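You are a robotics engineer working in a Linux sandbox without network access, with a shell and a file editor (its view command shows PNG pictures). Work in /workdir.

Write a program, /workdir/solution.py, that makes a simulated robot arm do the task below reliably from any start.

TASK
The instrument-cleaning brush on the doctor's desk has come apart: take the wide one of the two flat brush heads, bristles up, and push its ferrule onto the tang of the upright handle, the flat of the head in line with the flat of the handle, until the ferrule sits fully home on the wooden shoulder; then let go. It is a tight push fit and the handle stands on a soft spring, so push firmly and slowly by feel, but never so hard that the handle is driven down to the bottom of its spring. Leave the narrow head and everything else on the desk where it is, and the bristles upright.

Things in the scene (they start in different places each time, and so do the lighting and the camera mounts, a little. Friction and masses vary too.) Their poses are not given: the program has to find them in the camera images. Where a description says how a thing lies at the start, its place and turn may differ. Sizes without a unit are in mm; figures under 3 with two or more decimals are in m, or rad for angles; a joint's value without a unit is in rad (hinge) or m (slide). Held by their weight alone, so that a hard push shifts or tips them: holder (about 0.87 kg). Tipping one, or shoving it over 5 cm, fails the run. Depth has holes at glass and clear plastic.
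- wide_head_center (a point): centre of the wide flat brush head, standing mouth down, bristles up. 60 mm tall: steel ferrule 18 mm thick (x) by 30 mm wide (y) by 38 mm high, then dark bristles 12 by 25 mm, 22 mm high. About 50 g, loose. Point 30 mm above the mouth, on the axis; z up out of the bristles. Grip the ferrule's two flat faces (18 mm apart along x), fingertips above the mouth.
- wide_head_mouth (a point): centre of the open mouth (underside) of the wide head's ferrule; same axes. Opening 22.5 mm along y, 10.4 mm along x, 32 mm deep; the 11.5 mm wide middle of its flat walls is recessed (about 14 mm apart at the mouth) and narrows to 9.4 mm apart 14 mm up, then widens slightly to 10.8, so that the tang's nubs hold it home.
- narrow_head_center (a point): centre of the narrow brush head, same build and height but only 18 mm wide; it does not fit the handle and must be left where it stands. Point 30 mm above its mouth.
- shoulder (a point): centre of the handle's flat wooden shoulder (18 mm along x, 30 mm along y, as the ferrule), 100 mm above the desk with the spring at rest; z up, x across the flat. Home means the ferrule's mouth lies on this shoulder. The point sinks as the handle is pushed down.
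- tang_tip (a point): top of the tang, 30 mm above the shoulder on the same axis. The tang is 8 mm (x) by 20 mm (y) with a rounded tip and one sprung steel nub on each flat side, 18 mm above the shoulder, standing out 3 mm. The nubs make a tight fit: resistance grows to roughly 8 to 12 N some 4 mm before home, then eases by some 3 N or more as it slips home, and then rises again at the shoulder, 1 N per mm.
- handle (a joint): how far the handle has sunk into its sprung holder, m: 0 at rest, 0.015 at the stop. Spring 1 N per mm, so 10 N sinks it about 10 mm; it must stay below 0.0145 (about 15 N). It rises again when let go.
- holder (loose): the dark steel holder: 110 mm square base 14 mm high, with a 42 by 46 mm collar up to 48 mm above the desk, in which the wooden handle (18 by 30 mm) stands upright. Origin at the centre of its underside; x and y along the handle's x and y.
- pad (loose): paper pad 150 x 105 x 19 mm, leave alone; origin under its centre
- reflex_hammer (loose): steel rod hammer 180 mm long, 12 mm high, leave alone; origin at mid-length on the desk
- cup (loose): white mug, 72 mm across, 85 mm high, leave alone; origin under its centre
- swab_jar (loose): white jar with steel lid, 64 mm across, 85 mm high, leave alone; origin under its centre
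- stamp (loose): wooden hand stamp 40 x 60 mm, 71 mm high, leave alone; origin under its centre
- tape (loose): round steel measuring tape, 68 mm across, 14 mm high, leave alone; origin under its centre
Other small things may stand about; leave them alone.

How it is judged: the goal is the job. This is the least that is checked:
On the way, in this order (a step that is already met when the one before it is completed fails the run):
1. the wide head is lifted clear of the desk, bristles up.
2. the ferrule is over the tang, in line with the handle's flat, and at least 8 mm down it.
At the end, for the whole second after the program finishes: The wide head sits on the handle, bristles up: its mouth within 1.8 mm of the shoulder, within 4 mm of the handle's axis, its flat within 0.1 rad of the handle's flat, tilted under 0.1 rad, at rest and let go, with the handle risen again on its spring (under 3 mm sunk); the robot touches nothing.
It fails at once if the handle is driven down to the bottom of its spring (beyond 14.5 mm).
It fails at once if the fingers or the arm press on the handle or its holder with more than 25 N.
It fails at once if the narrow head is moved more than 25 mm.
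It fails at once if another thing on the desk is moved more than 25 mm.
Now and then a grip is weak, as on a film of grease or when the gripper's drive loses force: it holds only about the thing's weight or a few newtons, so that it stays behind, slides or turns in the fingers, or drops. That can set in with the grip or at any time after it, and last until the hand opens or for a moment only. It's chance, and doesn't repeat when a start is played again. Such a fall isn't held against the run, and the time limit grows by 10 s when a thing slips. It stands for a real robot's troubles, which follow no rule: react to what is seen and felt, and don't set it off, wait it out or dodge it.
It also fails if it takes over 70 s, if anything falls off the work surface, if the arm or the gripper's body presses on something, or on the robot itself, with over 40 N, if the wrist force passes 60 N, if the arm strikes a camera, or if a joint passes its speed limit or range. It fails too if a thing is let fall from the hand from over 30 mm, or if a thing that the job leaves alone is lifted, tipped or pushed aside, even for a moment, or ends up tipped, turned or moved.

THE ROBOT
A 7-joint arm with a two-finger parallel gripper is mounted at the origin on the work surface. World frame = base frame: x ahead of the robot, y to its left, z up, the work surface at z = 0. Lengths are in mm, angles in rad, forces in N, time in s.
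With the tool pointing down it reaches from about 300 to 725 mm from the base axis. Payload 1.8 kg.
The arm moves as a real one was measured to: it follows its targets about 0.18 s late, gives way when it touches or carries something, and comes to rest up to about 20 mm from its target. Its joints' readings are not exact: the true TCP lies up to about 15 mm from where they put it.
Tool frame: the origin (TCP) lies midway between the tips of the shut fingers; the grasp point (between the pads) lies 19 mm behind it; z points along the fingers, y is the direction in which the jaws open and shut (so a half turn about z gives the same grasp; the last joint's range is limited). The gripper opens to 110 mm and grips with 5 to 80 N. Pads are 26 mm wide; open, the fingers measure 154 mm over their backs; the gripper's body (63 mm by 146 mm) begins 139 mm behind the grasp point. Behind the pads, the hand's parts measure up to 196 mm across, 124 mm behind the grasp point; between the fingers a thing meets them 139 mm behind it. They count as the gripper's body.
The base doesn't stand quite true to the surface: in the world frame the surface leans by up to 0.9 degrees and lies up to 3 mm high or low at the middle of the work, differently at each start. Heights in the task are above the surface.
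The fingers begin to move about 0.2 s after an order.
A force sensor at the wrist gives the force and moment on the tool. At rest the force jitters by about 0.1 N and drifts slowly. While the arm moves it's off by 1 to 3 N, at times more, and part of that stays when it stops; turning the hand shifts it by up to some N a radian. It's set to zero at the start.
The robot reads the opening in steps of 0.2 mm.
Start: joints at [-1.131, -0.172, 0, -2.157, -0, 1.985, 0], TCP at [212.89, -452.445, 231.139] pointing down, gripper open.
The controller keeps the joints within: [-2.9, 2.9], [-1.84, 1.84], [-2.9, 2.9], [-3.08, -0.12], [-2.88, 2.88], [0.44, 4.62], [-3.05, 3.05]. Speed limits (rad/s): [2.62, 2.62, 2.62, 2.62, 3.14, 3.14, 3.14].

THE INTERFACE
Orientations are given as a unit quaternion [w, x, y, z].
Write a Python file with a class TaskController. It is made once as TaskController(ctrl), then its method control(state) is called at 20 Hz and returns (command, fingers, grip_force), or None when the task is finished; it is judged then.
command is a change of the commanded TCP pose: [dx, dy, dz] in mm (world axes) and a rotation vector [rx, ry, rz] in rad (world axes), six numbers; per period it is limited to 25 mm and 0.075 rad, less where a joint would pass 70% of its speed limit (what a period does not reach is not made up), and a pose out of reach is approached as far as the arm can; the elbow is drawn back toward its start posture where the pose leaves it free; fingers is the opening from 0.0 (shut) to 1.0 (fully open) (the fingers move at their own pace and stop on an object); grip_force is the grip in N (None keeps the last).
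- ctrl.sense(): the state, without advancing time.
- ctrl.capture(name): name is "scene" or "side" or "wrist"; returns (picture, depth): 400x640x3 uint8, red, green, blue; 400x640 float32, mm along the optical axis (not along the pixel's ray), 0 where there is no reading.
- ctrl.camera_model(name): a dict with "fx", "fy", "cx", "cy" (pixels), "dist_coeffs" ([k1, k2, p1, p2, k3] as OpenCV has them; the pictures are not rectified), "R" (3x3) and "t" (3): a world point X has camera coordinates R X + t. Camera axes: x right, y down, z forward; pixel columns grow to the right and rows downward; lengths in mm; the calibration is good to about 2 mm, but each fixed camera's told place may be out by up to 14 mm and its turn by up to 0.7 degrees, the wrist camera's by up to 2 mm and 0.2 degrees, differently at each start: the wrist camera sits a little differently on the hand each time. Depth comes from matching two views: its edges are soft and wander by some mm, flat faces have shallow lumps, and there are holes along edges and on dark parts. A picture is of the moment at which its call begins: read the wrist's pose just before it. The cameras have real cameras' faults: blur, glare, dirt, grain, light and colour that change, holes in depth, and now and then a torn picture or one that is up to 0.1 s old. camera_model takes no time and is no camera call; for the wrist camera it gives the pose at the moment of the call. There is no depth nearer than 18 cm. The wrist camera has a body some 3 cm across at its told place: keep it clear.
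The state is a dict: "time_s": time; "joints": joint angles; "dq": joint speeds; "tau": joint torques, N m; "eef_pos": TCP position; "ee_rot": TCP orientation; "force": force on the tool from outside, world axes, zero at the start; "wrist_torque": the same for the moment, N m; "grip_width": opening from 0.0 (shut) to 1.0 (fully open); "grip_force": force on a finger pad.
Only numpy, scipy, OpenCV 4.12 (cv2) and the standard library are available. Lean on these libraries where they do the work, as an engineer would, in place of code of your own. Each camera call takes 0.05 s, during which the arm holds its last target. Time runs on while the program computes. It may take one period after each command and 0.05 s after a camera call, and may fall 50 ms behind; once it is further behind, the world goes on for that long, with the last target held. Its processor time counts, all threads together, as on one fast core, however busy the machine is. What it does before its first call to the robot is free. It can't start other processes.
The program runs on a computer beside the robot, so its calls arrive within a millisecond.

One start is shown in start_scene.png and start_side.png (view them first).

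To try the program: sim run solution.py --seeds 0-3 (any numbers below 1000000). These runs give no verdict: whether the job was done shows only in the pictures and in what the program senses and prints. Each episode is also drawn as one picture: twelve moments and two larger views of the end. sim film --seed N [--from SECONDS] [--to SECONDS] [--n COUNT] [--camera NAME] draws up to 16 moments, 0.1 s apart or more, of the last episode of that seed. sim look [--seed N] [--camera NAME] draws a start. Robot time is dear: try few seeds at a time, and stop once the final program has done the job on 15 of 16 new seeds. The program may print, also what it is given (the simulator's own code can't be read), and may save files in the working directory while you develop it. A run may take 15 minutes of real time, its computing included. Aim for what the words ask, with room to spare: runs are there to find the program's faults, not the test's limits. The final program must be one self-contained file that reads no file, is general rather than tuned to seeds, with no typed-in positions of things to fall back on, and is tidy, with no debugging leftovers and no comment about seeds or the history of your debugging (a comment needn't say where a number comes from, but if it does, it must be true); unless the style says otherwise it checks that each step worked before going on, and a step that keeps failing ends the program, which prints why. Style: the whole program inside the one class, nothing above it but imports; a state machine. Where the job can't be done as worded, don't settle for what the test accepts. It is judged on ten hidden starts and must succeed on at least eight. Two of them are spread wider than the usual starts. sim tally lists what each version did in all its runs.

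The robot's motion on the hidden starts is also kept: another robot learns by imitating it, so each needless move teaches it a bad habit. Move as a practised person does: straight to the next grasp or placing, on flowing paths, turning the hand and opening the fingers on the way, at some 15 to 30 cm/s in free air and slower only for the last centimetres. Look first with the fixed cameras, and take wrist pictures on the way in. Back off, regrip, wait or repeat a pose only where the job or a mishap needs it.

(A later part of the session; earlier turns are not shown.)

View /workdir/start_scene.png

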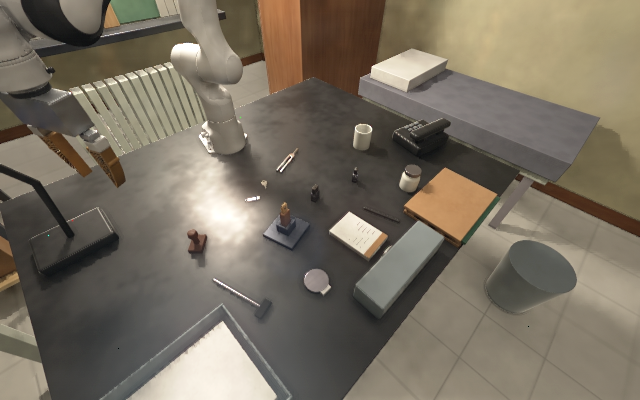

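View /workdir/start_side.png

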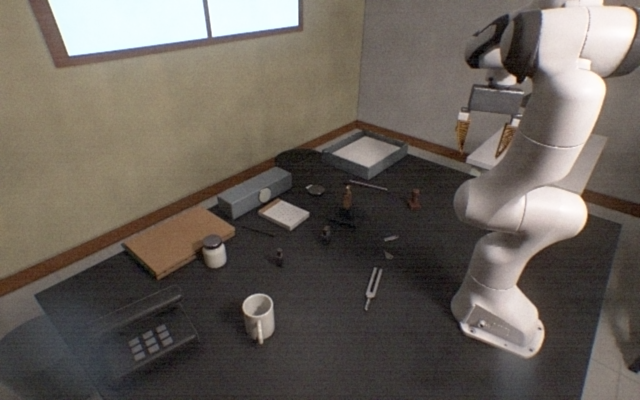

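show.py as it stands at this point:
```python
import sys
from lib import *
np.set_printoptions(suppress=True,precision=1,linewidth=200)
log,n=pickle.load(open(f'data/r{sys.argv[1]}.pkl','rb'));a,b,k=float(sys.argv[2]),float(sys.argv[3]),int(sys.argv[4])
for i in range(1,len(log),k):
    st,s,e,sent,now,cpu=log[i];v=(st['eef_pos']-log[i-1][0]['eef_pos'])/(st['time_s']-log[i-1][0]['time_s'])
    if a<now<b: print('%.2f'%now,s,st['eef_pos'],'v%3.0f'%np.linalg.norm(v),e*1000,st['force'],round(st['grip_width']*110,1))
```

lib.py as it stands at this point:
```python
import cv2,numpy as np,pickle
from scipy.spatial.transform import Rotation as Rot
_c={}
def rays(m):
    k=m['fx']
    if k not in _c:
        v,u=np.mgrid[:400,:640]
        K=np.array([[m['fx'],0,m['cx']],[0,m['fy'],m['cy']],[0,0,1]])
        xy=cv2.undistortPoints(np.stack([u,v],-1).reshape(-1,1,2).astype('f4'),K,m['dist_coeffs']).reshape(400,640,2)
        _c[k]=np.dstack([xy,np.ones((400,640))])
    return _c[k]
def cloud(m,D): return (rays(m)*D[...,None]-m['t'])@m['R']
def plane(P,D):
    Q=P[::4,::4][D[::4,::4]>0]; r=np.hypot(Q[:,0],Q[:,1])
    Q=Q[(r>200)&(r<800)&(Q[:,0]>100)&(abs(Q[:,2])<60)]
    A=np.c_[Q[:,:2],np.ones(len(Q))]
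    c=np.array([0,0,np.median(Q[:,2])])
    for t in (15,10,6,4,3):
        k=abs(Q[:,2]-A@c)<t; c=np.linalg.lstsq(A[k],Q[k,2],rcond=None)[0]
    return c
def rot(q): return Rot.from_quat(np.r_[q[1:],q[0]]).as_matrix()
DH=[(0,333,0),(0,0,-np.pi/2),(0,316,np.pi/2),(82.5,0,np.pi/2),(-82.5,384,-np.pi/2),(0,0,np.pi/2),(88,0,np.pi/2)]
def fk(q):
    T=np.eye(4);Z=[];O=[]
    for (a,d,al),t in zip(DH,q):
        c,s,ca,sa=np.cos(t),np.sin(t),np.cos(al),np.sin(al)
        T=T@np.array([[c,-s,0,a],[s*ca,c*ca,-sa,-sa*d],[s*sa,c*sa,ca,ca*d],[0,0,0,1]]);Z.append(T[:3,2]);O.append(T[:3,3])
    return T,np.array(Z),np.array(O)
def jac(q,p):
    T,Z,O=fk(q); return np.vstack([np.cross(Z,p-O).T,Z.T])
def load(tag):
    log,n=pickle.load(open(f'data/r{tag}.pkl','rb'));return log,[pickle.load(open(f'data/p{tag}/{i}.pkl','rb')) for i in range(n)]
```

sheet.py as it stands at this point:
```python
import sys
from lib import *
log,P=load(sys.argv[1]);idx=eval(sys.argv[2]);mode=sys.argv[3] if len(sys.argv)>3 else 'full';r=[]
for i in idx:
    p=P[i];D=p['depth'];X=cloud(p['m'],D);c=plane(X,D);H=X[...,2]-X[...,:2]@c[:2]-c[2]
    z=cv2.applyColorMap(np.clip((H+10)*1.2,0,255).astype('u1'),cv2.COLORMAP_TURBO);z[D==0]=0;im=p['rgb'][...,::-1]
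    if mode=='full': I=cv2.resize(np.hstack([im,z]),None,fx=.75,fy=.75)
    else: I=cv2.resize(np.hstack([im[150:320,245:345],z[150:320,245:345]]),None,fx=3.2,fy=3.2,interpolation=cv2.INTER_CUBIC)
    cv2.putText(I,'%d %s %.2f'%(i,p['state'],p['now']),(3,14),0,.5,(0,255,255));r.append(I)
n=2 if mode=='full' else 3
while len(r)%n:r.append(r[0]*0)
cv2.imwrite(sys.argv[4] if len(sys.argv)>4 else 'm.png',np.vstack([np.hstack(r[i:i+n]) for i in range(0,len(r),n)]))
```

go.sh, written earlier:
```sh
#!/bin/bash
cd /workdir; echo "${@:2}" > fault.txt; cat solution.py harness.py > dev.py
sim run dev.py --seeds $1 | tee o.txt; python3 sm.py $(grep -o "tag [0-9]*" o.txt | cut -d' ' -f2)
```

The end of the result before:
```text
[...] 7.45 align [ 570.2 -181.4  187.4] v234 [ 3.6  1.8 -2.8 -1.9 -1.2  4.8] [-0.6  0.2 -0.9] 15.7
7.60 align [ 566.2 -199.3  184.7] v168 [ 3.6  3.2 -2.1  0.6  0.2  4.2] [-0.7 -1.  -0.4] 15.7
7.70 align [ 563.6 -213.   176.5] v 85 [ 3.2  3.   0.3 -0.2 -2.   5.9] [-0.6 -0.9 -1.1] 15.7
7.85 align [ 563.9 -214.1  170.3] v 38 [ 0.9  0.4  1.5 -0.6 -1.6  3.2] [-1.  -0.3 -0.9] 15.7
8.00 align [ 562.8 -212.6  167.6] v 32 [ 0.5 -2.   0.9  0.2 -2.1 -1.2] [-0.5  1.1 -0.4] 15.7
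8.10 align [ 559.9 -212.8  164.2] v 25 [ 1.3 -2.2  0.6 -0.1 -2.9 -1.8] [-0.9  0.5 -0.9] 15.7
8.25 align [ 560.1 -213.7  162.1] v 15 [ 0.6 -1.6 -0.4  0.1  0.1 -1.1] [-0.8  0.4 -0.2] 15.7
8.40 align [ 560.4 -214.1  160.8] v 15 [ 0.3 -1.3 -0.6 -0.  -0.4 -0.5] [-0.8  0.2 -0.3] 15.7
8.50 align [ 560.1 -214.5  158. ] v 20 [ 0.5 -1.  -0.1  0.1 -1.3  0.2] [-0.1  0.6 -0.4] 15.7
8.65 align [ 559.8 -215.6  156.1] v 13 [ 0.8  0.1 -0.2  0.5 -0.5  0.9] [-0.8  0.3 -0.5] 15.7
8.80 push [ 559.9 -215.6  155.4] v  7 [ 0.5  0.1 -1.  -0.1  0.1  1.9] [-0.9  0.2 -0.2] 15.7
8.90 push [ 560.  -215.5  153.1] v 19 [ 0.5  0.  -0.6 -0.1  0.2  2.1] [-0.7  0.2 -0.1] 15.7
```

```bash
cd /workdir && ./go.sh 14 drop 0.6 0.3
```

```text
seed 14: ran (54.5 s, 0.55 s of it while the program computed)
  peaks (forces smoothed over 0.04 s; joint_speed as a share of its limit): {'wrist_N': 11.6, 'joint_speed': 0.44}
  printed:
    reach@0.10 descend@2.90 grip@4.10 carry@4.40 5.8 s: the head was dropped
    search@5.75 examine@7.00 approach@8.60 lower@10.12 pinch@12.07 transfer@12.82 set_down@14.52 let_go@17.42 examine@18.77 approach@19.52 lower@21.22 pinch@23.17 transfer@23.87 24.4 s: the head was dropped
    search@24.37 examine@25.62 approach@27.47 lower@29.17 pinch@31.12 transfer@31.87 set_down@35.52 let_go@38.32 examine@39.67 reach@42.07 descend@43.52 grip@44.72 carry@45.07 align@47.12 push@48.52 release@51.12 withdraw@51.87 The wide head sits home on the handle.
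    done@53.12 
    tag 6380 slowest 0.395
seed 14 drawn, picture: /workdir/pics/film_33_14.png
1 run
6380 at130 [-0.9 -0.1] 126 [-0.3 -0.1] entryF [0.4 0.3 0.5] home [-0.6 -0.2 89.6] Fmax 11.3 Fend 11.3 gap 0.8 lat 1.0 relF 12.0 5.0 ['0.373'] [' [ -3.26 -13.29  -0.01] 182 147 436'] ['2.004']
```

```bash
cd /workdir && grep -n fallen data/r6380.txt; python3 show.py 6380 19 26 4; python3 - <<'E'
from lib import *
log,P=load('6380');print([(i,p['state'],round(p['now'],1)) for i,p in enumerate(P) if 18<p['now']<32])
E
sim film --seed 14 --from 21 --to 25.5 --n 12
```

```text
35:7.00 search fallen False [690.7 146.6   0. ] [61.20006191 32.96118893] 16.47937 26.03624 1.2228383336165312
36:8.45 examine fallen False [695.4 152.6   4.4] [58.42630981 31.42481646] 15.806026 27.930796 1.240511368645162
37:8.60 examine fallen False [695.5 152.8   4.5] [58.38185926 31.32934691] 15.845812 27.961714 1.2377944095829543
38:10.12 lower fallen False [695.7 151.9   4.2] [56.63532256 31.61462886] 16.002174 27.977753 1.2625043917785765
39:10.37 lower fallen False [695.7 151.6   4.2] [56.51632745 31.34273762] 15.760401 28.061392 1.2659441178011441
40:10.62 lower fallen False [695.3 152.2   4.2] [56.72433346 31.41541392] 16.11028 28.263245 1.2501731273010162
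41:10.87 lower fallen False [694.5 152.8   4.4] [57.72949856 31.46940342] 15.887396 28.14361 1.2435523351135966
42:11.12 lower fallen False [694.2 154.7   4.5] [57.56198408 30.91120115] 15.813713 27.898998 1.2399169767768754
43:11.37 lower fallen False [693.7 155.7   4.5] [57.90477428 30.52057541] 15.90388 28.202402 1.2560906056526733
44:11.62 lower fallen False [693.5 156.7   4.7] [57.89324896 30.36294414] 15.902533 28.219063 1.263711455339604
45:19.37 examine fallen True [610.8 143.    3. ] [58.96955071 27.70811242] 15.135534 17.66187 1.2008869399068942
46:19.52 examine fallen True [611.  142.9   3.1] [59.419903  28.2065088] 15.182739 17.747784 1.2187124830961
47:21.22 lower fallen True [615.3 145.8   6.7] [61.53812696 27.54047706] 15.055831 17.511177 1.2039956359041826
48:21.47 lower fallen True [615.5 146.1   6.7] [60.23545879 26.97628282] 15.067406 17.758472 1.2421028708122863
49:21.72 lower fallen True [615.  145.6   6.8] [61.55712586 27.66470555] 15.137339 17.682137 1.2239479251920526
50:21.97 lower fallen True [614.3 146.7   6.6] [61.75907366 27.54897897] 15.180552 17.911285 1.2280043427261225
51:22.22 lower fallen True [614.5 148.3   6.8] [61.53536832 27.73665186] 15.06354 17.937954 1.2518608143192358
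52:22.47 lower fallen True [614.1 149.4   6.6] [61.03291237 28.08080646] 15.186364 17.906223 1.2288709308459715
53:22.72 lower fallen True [613.8 150.8   6.7] [61.72324069 27.93709736] 15.042355 18.088482 1.249295482853725
54:25.62 search fallen True [615.8 147.2   7. ] [61.45064737 27.57166763] 15.295616 17.995731 1.2161920899186462
55:27.32 examine fallen True [612.5 142.6   3.2] [58.74294918 27.67709416] 15.180973 17.656174 1.2159832552373553
56:27.47 examine fallen True [612.2 142.5   3.2] [58.81962189 27.6231918 ] 15.152702 17.453932 1.206241489920112
57:29.17 lower fallen True [616.7 145.6   6.9] [61.68190446 27.09002276] 15.232039 17.544176 1.1899013106729184
58:29.42 lower fallen True [617.  145.    6.9] [60.9737407  27.64555887] 14.779783 17.876932 1.2110187706021787
59:29.67 lower fallen True [616.6 145.6   6.9] [60.85661779 27.65927554] 15.411202 17.616173 1.199770750122406
60:29.92 lower fallen True [616.1 146.5   6.8] [61.47883286 28.04303935] 15.153766 18.052067 1.2239844350404248
61:30.17 lower fallen True [616.  148.    6.9] [61.3074266  27.88620714] 15.011385 18.025503 1.2297202408205976
62:30.42 lower fallen True [615.7 149.3   6.8] [61.8124131  27.92856005] 15.169407 17.600616 1.212426427125287
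63:30.67 lower fallen True [615.6 150.9   6.8] [61.17321362 27.63339793] 15.164019 18.05603 1.2343378280921842
19.12 examine [604.2 140.4 161.2] v115 [-2.6 -2.3 -0.8  2.2  2.8  3.3] [-0.3  1.4 -0.3] 86.9
19.37 examine [597.5 124.9 164.7] v 51 [-1.3  5.2 -2.6  2.2  4.9  6.7] [-0.3 -2.2  0.1] 109.8
19.67 approach [595.6 130.7 163.1] v 44 [ 1.9  1.   1.4  2.4 -3.2 -0.2] [-0.5  0.1 -0.9] 110.0
19.87 approach [596.9 131.1 166.1] v 39 [ 1.1  0.6 -1.5  1.1  1.  -4.8] [ 0.3 -0.5  0.1] 84.1
20.07 approach [597.2 134.7 167.9] v 16 [ 2.1 -2.8 -3.4  1.1  0.5 -4.8] [-0.1  0.9  0.3] 50.5
20.27 approach [600.8 133.4 165.2] v 24 [ 0.4 -1.3 -0.6  0.4 -4.4 -4.3] [ 0.7 -0.4 -0.2] 50.0
20.47 approach [604.4 134.7 163.6] v 10 [-1.1 -2.3  0.9 -1.9 -2.5 -3.4] [-0.   0.9 -0.4] 50.0
20.67 approach [606.6 133.6 163.8] v 20 [-1.4 -1.   0.6 -1.5 -2.7 -0.6] [1.1 0.1 0.3] 50.0
20.87 approach [607.9 134.9 159.8] v 20 [-1.3 -2.2  4.3  0.9 -0.2 -0.6] [ 0.5  0.9 -0.5] 50.0
21.07 approach [608.  134.1 160.7] v 23 [-1.1 -1.3  3.  -1.3  3.8  1.7] [ 0.   0.6 -0.2] 50.0
21.32 lower [609.4 130.7 165.5] v  4 [-2.4  2.1 -2.  -0.3  9.3  6.4] [ 0.4 -0.3  0. ] 50.0
21.57 lower [608.1 131.3 159.7] v 41 [ 0.9  1.8 -1.3  5.1  0.4  0.4] [-0.1 -0.1 -0.5] 50.0
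21.82 lower [610.3 131.3 139. ] v114 [ 0.2  2.3 -1.9 -1.1 -0.3 -0.8] [ 0.9  0.8 -0.1] 50.0
22.07 lower [610.2 131.7 105.8] v137 [ 0.1  1.8  1.5  4.  -0.7 -4.9] [ 0.7  0.  -0.8] 50.0
22.32 lower [609.7 131.6  78. ] v104 [ 0.   2.3 -0.8 -0.3 -0.9 -1.5] [ 0.4 -0.1  0. ] 50.0
22.57 lower [609.2 132.9  46.8] v136 [ 0.2  2.   0.6  4.2 -0.3 -4.4] [ 0.4  0.3 -0.3] 50.0
22.82 lower [609.7 133.   23.1] v 62 [-0.6  2.7  1.4  2.3 -0.9 -2.9] [ 0.2 -0.3 -0.5] 50.0
23.02 lower [608.7 134.2  16.8] v 19 [-0.   2.1  0.9  3.2 -1.7 -2.3] [ 0.   0.1 -0.7] 50.0
23.22 pinch [609.  135.4  18.2] v 10 [-0.6  1.3 -0.9  3.7  1.  -2.3] [0.  0.3 0. ] 50.0
23.42 pinch [608.6 135.9  18.1] v  3 [-0.2  0.9 -0.9  1.8  0.8  0.2] [-0.2 -0.2 -0.1] 40.8
23.62 pinch [608.4 136.1  18.2] v  4 [-0.   0.6 -1.   1.7  1.   0.9] [ 0.2 -0.4 -0.4] 24.1
23.82 pinch [608.3 136.3  18.3] v  1 [ 0.1  0.4 -1.1  1.6  1.3  1.7] [ 0.1 -0.  -0.2] 29.6
24.02 transfer [608.2 136.4  18.3] v  1 [ 0.2  0.3 -0.8  1.2  1.3  2.7] [-0.  -0.  -0.2] 29.6
24.22 transfer [609.5 136.8  22.7] v 56 [-1.1 -0.1  5.5 -1.4  3.1  0.2] [-0.3  0.7 -1.6] 29.4
24.42 search [609.8 136.4  56.5] v232 [-1.5  0.4  5.1  1.3  0.9  1.3] [ 0.3 -0.   0.8] 2.2
24.62 search [610.6 138.9 107.2] v226 [-2.2 -2.1 -5.6 -5.3  8.2  1.3] [-0.6  0.3  2.3] 9.5
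24.82 search [610.  137.4 120.2] v 35 [-1.6 -0.7 -6.8 -6.3  8.6  2.9] [ 0.  -0.8  1.6] 43.3
25.02 search [606.1 135.9 108.3] v 31 [ 2.3  0.8  5.1  7.5 -7.8  0.4] [-0.1  0.6 -2.3] 44.0
25.22 search [608.1 136.  114.3] v 35 [ 0.2  0.7 -0.9  3.9  1.3  2.1] [-0.  -0.   0.3] 44.0
25.42 search [607.8 136.3 113.9] v 13 [ 0.5  0.4 -0.5  2.8  0.6  2.9] [-0.1 -0.1 -0.8] 44.0
25.67 examine [607.7 136.4 113.4] v  1 [ 0.6  0.4 -0.   2.6  0.   3. ] [-0.1  0.1 -0.4] 44.0
25.87 examine [609.1 136.9 114.8] v 32 [-0.7 -0.2  3.1  0.2  0.4 -1.5] [-0.1  0.  -0.7] 53.0
[(34, 'examine', 19.3), (35, 'examine', 19.5), (36, 'lower', 21.2), (37, 'lower', 21.4), (38, 'lower', 21.7), (39, 'lower', 21.9), (40, 'lower', 22.2), (41, 'lower', 22.4), (42, 'lower', 22.7), (43, 'search', 25.6), (44, 'examine', 27.3), (45, 'examine', 27.4), (46, 'lower', 29.1), (47, 'lower', 29.4), (48, 'lower', 29.6), (49, 'lower', 29.9), (50, 'lower', 30.1), (51, 'lower', 30.4), (52, 'lower', 30.6)]
picture: /workdir/pics/part_1_14.png
```

View /workdir/pics/part_1_14.png

```bash
cd /workdir && python3 show.py 6380 23 24.6 1;  python3 show.py 6380 30.8 32.6 1; python3 sheet.py 6380 '[41,42,43,52]'
```

View /workdir/m.png

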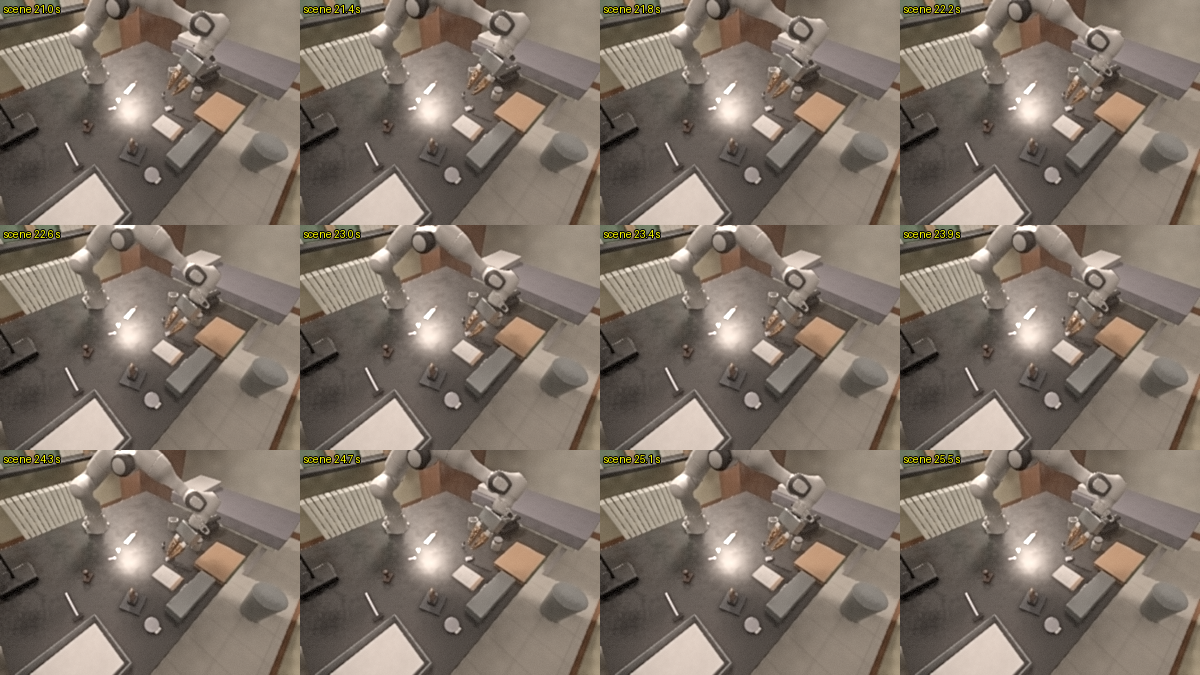

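```text
23.02 lower [608.7 134.2  16.8] v 19 [-0.   2.1  0.9  3.2 -1.7 -2.3] [ 0.   0.1 -0.7] 50.0
23.07 lower [608.5 134.7  16.8] v 12 [ 0.   1.7  0.5  2.8 -1.6 -2.1] [-0.2  0.1 -0.1] 50.0
23.12 lower [608.6 135.1  17.2] v 11 [-0.2  1.5 -0.   3.2 -0.7 -2.3] [-0.1  0.6  0.1] 50.0
23.17 pinch [608.8 135.3  17.8] v 12 [-0.4  1.4 -0.5  3.7  0.3 -2.5] [ 0.1  0.4 -0.2] 50.0
23.22 pinch [609.  135.4  18.2] v 10 [-0.6  1.3 -0.9  3.7  1.  -2.3] [0.  0.3 0. ] 50.0
23.27 pinch [608.8 135.7  18.3] v  6 [-0.5  1.  -1.   3.1  1.1 -1.6] [0.1 0.1 0.1] 50.0
23.32 pinch [608.6 135.9  18.2] v  7 [-0.2  0.8 -0.9  2.2  0.8 -0.7] [-0.2 -0.2 -0.2] 50.0
23.37 pinch [608.5 136.   18.1] v  3 [-0.1  0.7 -0.8  1.6  0.6  0. ] [0.1 0.1 0.3] 50.0
23.42 pinch [608.6 135.9  18.1] v  3 [-0.2  0.9 -0.9  1.8  0.8  0.2] [-0.2 -0.2 -0.1] 40.8
23.47 pinch [608.6 135.7  18.2] v  3 [-0.2  1.  -1.   2.3  1.   0.3] [ 0.2 -0.1 -0.1] 25.4
23.52 pinch [608.6 135.7  18.3] v  1 [-0.2  1.  -1.   2.3  1.2  0.4] [ 0.1 -0.1 -0.4] 24.1
23.57 pinch [608.5 136.   18.2] v  5 [-0.1  0.8 -1.   1.9  1.   0.8] [ 0.4  0.1 -0.1] 24.1
23.62 pinch [608.4 136.1  18.2] v  4 [-0.   0.6 -1.   1.7  1.   0.9] [ 0.2 -0.4 -0.4] 24.1
23.67 pinch [608.3 136.2  18.2] v  2 [ 0.   0.5 -1.   1.7  1.1  1.1] [-0.2  0.   0.3] 24.6
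23.72 pinch [608.3 136.3  18.3] v  1 [ 0.   0.5 -1.1  1.8  1.2  1.2] [ 0.   0.  -0.2] 28.6
23.77 pinch [608.3 136.3  18.3] v  1 [ 0.1  0.4 -1.1  1.8  1.3  1.3] [ 0.2 -0.1 -0.2] 29.4
23.82 pinch [608.3 136.3  18.3] v  1 [ 0.1  0.4 -1.1  1.6  1.3  1.7] [ 0.1 -0.  -0.2] 29.6
23.87 transfer [608.2 136.4  18.3] v  1 [ 0.1  0.4 -1.1  1.5  1.3  2. ] [0.2 0.  0.1] 29.6
23.92 transfer [608.2 136.4  18.3] v  0 [ 0.2  0.4 -1.1  1.4  1.3  2.3] [ 0.2  0.1 -0.1] 29.6
23.97 transfer [608.2 136.4  18.3] v  1 [ 0.2  0.3 -1.1  1.3  1.3  2.5] [ 0.2 -0.2 -0.1] 29.6
24.02 transfer [608.2 136.4  18.3] v  1 [ 0.2  0.3 -0.8  1.2  1.3  2.7] [-0.  -0.  -0.2] 29.6
24.07 transfer [608.2 136.4  18.4] v  2 [0.2 0.3 0.  1.2 1.5 2.9] [ 0.2 -0.1 -0.4] 29.6
24.12 transfer [608.3 136.5  18.8] v  8 [0.1 0.2 1.6 0.9 2.  3.1] [-0.1  0.  -1.1] 29.6
24.17 transfer [608.9 136.7  20. ] v 27 [-0.5  0.   3.6 -0.2  2.8  1.9] [-0.4  0.2 -1.8] 29.4
24.22 transfer [609.5 136.8  22.7] v 56 [-1.1 -0.1  5.5 -1.4  3.1  0.2] [-0.3  0.7 -1.6] 29.4
24.27 transfer [609.8 136.6  27.6] v100 [-1.4  0.2  6.7 -1.3  2.4 -0.5] [ 0.4  0.5 -1.6] 28.4
24.32 transfer [609.7 136.2  35.1] v150 [-1.4  0.5  6.9 -0.   1.2  0.1] [-0.4 -0.4 -1.7] 17.4
24.37 search [609.7 136.   44.9] v196 [-1.3  0.7  5.2  1.2  0.5  1. ] [-0.2 -0.1 -1.2] 6.0
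24.42 search [609.8 136.4  56.5] v232 [-1.5  0.4  5.1  1.3  0.9  1.3] [ 0.3 -0.   0.8] 2.2
24.47 search [610.2 137.2  69.4] v258 [-1.8 -0.4  3.7  0.1  2.2  0.8] [ 0.   1.  -0.3] 0.7
24.52 search [610.5 138.   82.9] v270 [-2.1 -1.3  1.2 -1.7  4.2  0.4] [-0.   1.4  0.3] 0.5
24.57 search [610.6 138.7  95.9] v261 [-2.3 -1.9 -2.1 -3.5  6.3  0.6] [0.1 1.7 1.5] 0.5
30.82 lower [611.  133.8  20.1] v 55 [-0.7  1.8  1.9  7.   0.4 -4.5] [ 0.1 -0.3 -1. ] 50.0
30.87 lower [610.8 133.9  18.1] v 40 [-0.6  1.9  1.9  7.2  0.3 -4.3] [-0.4 -0.2 -0.6] 50.0
30.92 lower [610.6 134.1  17. ] v 23 [-0.5  1.9  1.6  6.8  0.  -3.7] [ 0.3  0.2 -0.7] 50.0
30.97 lower [610.3 134.6  16.7] v 13 [-0.2  1.6  1.1  5.3 -0.5 -2.6] [-0.1  0.   0.2] 50.0
31.02 lower [610.4 135.2  17. ] v 13 [-0.4  1.2  0.4  3.8  0.1 -1.9] [-0.2  0.   0.2] 50.0
31.07 lower [610.8 135.6  17.5] v 16 [-0.8  0.9 -0.2  2.8  1.2 -1.8] [-0.1 -0.  -0. ] 50.0
31.12 pinch [611.2 135.8  18.2] v 15 [-1.2  0.8 -0.8  2.3  2.3 -1.8] [ 0.1 -0.   0.5] 50.0
31.17 pinch [611.4 136.   18.6] v  9 [-1.4  0.8 -1.2  1.9  2.9 -1.9] [ 0.2 -0.2  0.7] 50.0
31.22 pinch [611.4 136.   18.6] v  2 [-1.4  0.7 -1.3  1.7  3.  -1.7] [ 0.  -0.1  0.3] 50.0
31.27 pinch [611.3 136.2  18.6] v  4 [-1.3  0.6 -1.2  1.2  2.8 -1.4] [-0.2  0.  -0.3] 50.0
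31.32 pinch [611.2 136.3  18.5] v  4 [-1.2  0.4 -1.1  0.7  2.6 -1.1] [ 0.1  0.2 -0.1] 50.0
31.37 pinch [611.1 136.5  18.4] v  3 [-1.1  0.3 -1.1  0.3  2.4 -0.8] [-0.1 -0.1 -0.2] 40.8
31.42 pinch [611.  136.5  18.4] v  2 [-1.1  0.2 -1.   0.1  2.3 -0.7] [0.6 0.2 0.9] 25.4
31.47 pinch [611.  136.5  18.4] v  0 [-1.1  0.2 -1.   0.1  2.4 -0.8] [ 0.2 -0.2  0.5] 24.1
31.52 pinch [611.  136.5  18.4] v  0 [-1.1  0.2 -1.   0.2  2.3 -0.8] [ 0.1 -0.   0.4] 24.1
31.57 pinch [611.  136.5  18.4] v  0 [-1.1  0.2 -1.   0.2  2.3 -0.7] [ 0.1 -0.2  0.5] 24.1
31.62 pinch [611.  136.6  18.4] v  1 [-1.   0.2 -1.   0.1  2.3 -0.7] [ 0.1 -0.1  0.4] 24.1
31.67 pinch [611.  136.6  18.4] v  0 [-1.1  0.2 -1.   0.1  2.3 -0.7] [ 0.2 -0.6  0.4] 24.1
31.72 pinch [611.  136.6  18.4] v  0 [-1.1  0.2 -1.   0.1  2.3 -0.7] [ 0.2 -0.2  0.5] 24.1
31.77 pinch [611.  136.6  18.4] v  1 [-1.   0.2 -1.   0.   2.3 -0.7] [ 0.4 -0.4  0.5] 24.1
31.82 pinch [611.  136.6  18.4] v  1 [-1.   0.2 -1.  -0.   2.3 -0.6] [ 0.5 -0.3  0.5] 24.1
31.87 transfer [611.  136.6  18.3] v  0 [-1.   0.2 -1.  -0.   2.3 -0.6] [ 0.4 -0.3  0.6] 24.1
31.92 transfer [611.  136.6  18.4] v  0 [-1.   0.2 -1.  -0.1  2.3 -0.6] [ 0.2 -0.3  0.9] 24.1
31.97 transfer [611.  136.6  18.3] v  0 [-1.   0.2 -1.  -0.1  2.2 -0.6] [ 0.3 -0.4  0.8] 24.1
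32.02 transfer [611.  136.6  18.3] v  0 [-1.   0.2 -0.7 -0.2  2.2 -0.5] [ 0.5 -0.2  0.9] 24.1
32.07 transfer [611.  136.6  18.4] v  1 [-1.   0.2  0.2 -0.3  2.3 -0.2] [ 0.3 -0.4 -0.1] 24.1
32.12 transfer [610.7 136.8  18.6] v  8 [-0.7 -0.1  1.9 -1.1  1.8  0.7] [ 0.1  0.  -0.9] 24.1
32.17 transfer [610.2 136.9  19.6] v 23 [-0.2 -0.1  4.1 -1.2  1.   2. ] [-0.1  0.1 -1.6] 24.1
32.22 transfer [609.6 136.6  22.1] v 53 [ 0.4  0.2  6.1 -0.4 -0.   3.5] [ 0.7 -0.5 -2.4] 24.1
32.27 transfer [608.9 136.4  26.8] v 93 [ 1.1  0.4  7.7  0.1 -1.7  4.6] [-0.3 -0.5 -3.3] 24.1
32.32 transfer [608.6 136.4  33.8] v142 [ 1.3  0.4  8.3 -0.  -3.1  5.2] [ 0.1  0.1 -2.7] 24.1
32.37 transfer [608.9 136.7  43.4] v191 [ 1.1  0.1  7.9 -0.8 -3.5  5.3] [-0.1  1.  -0.7] 24.1
32.42 transfer [609.5 137.3  55.1] v235 [ 0.5 -0.5  6.7 -1.9 -2.8  5.5] [ 0.3  1.2 -0.9] 24.1
32.47 transfer [610.  138.   68.4] v265 [ 0.  -1.2  5.  -3.3 -1.4  5.7] [-0.6  0.5 -0.2] 24.1
32.52 transfer [610.  138.6  82.4] v281 [-0.  -1.8  3.3 -4.6 -0.4  5.9] [-0.3  0.3  0.4] 24.1
32.57 transfer [609.6 139.1  96.7] v285 [ 0.4 -2.3  1.8 -5.9  0.1  6.2] [ 0.6  1.2 -0.1] 24.1
```

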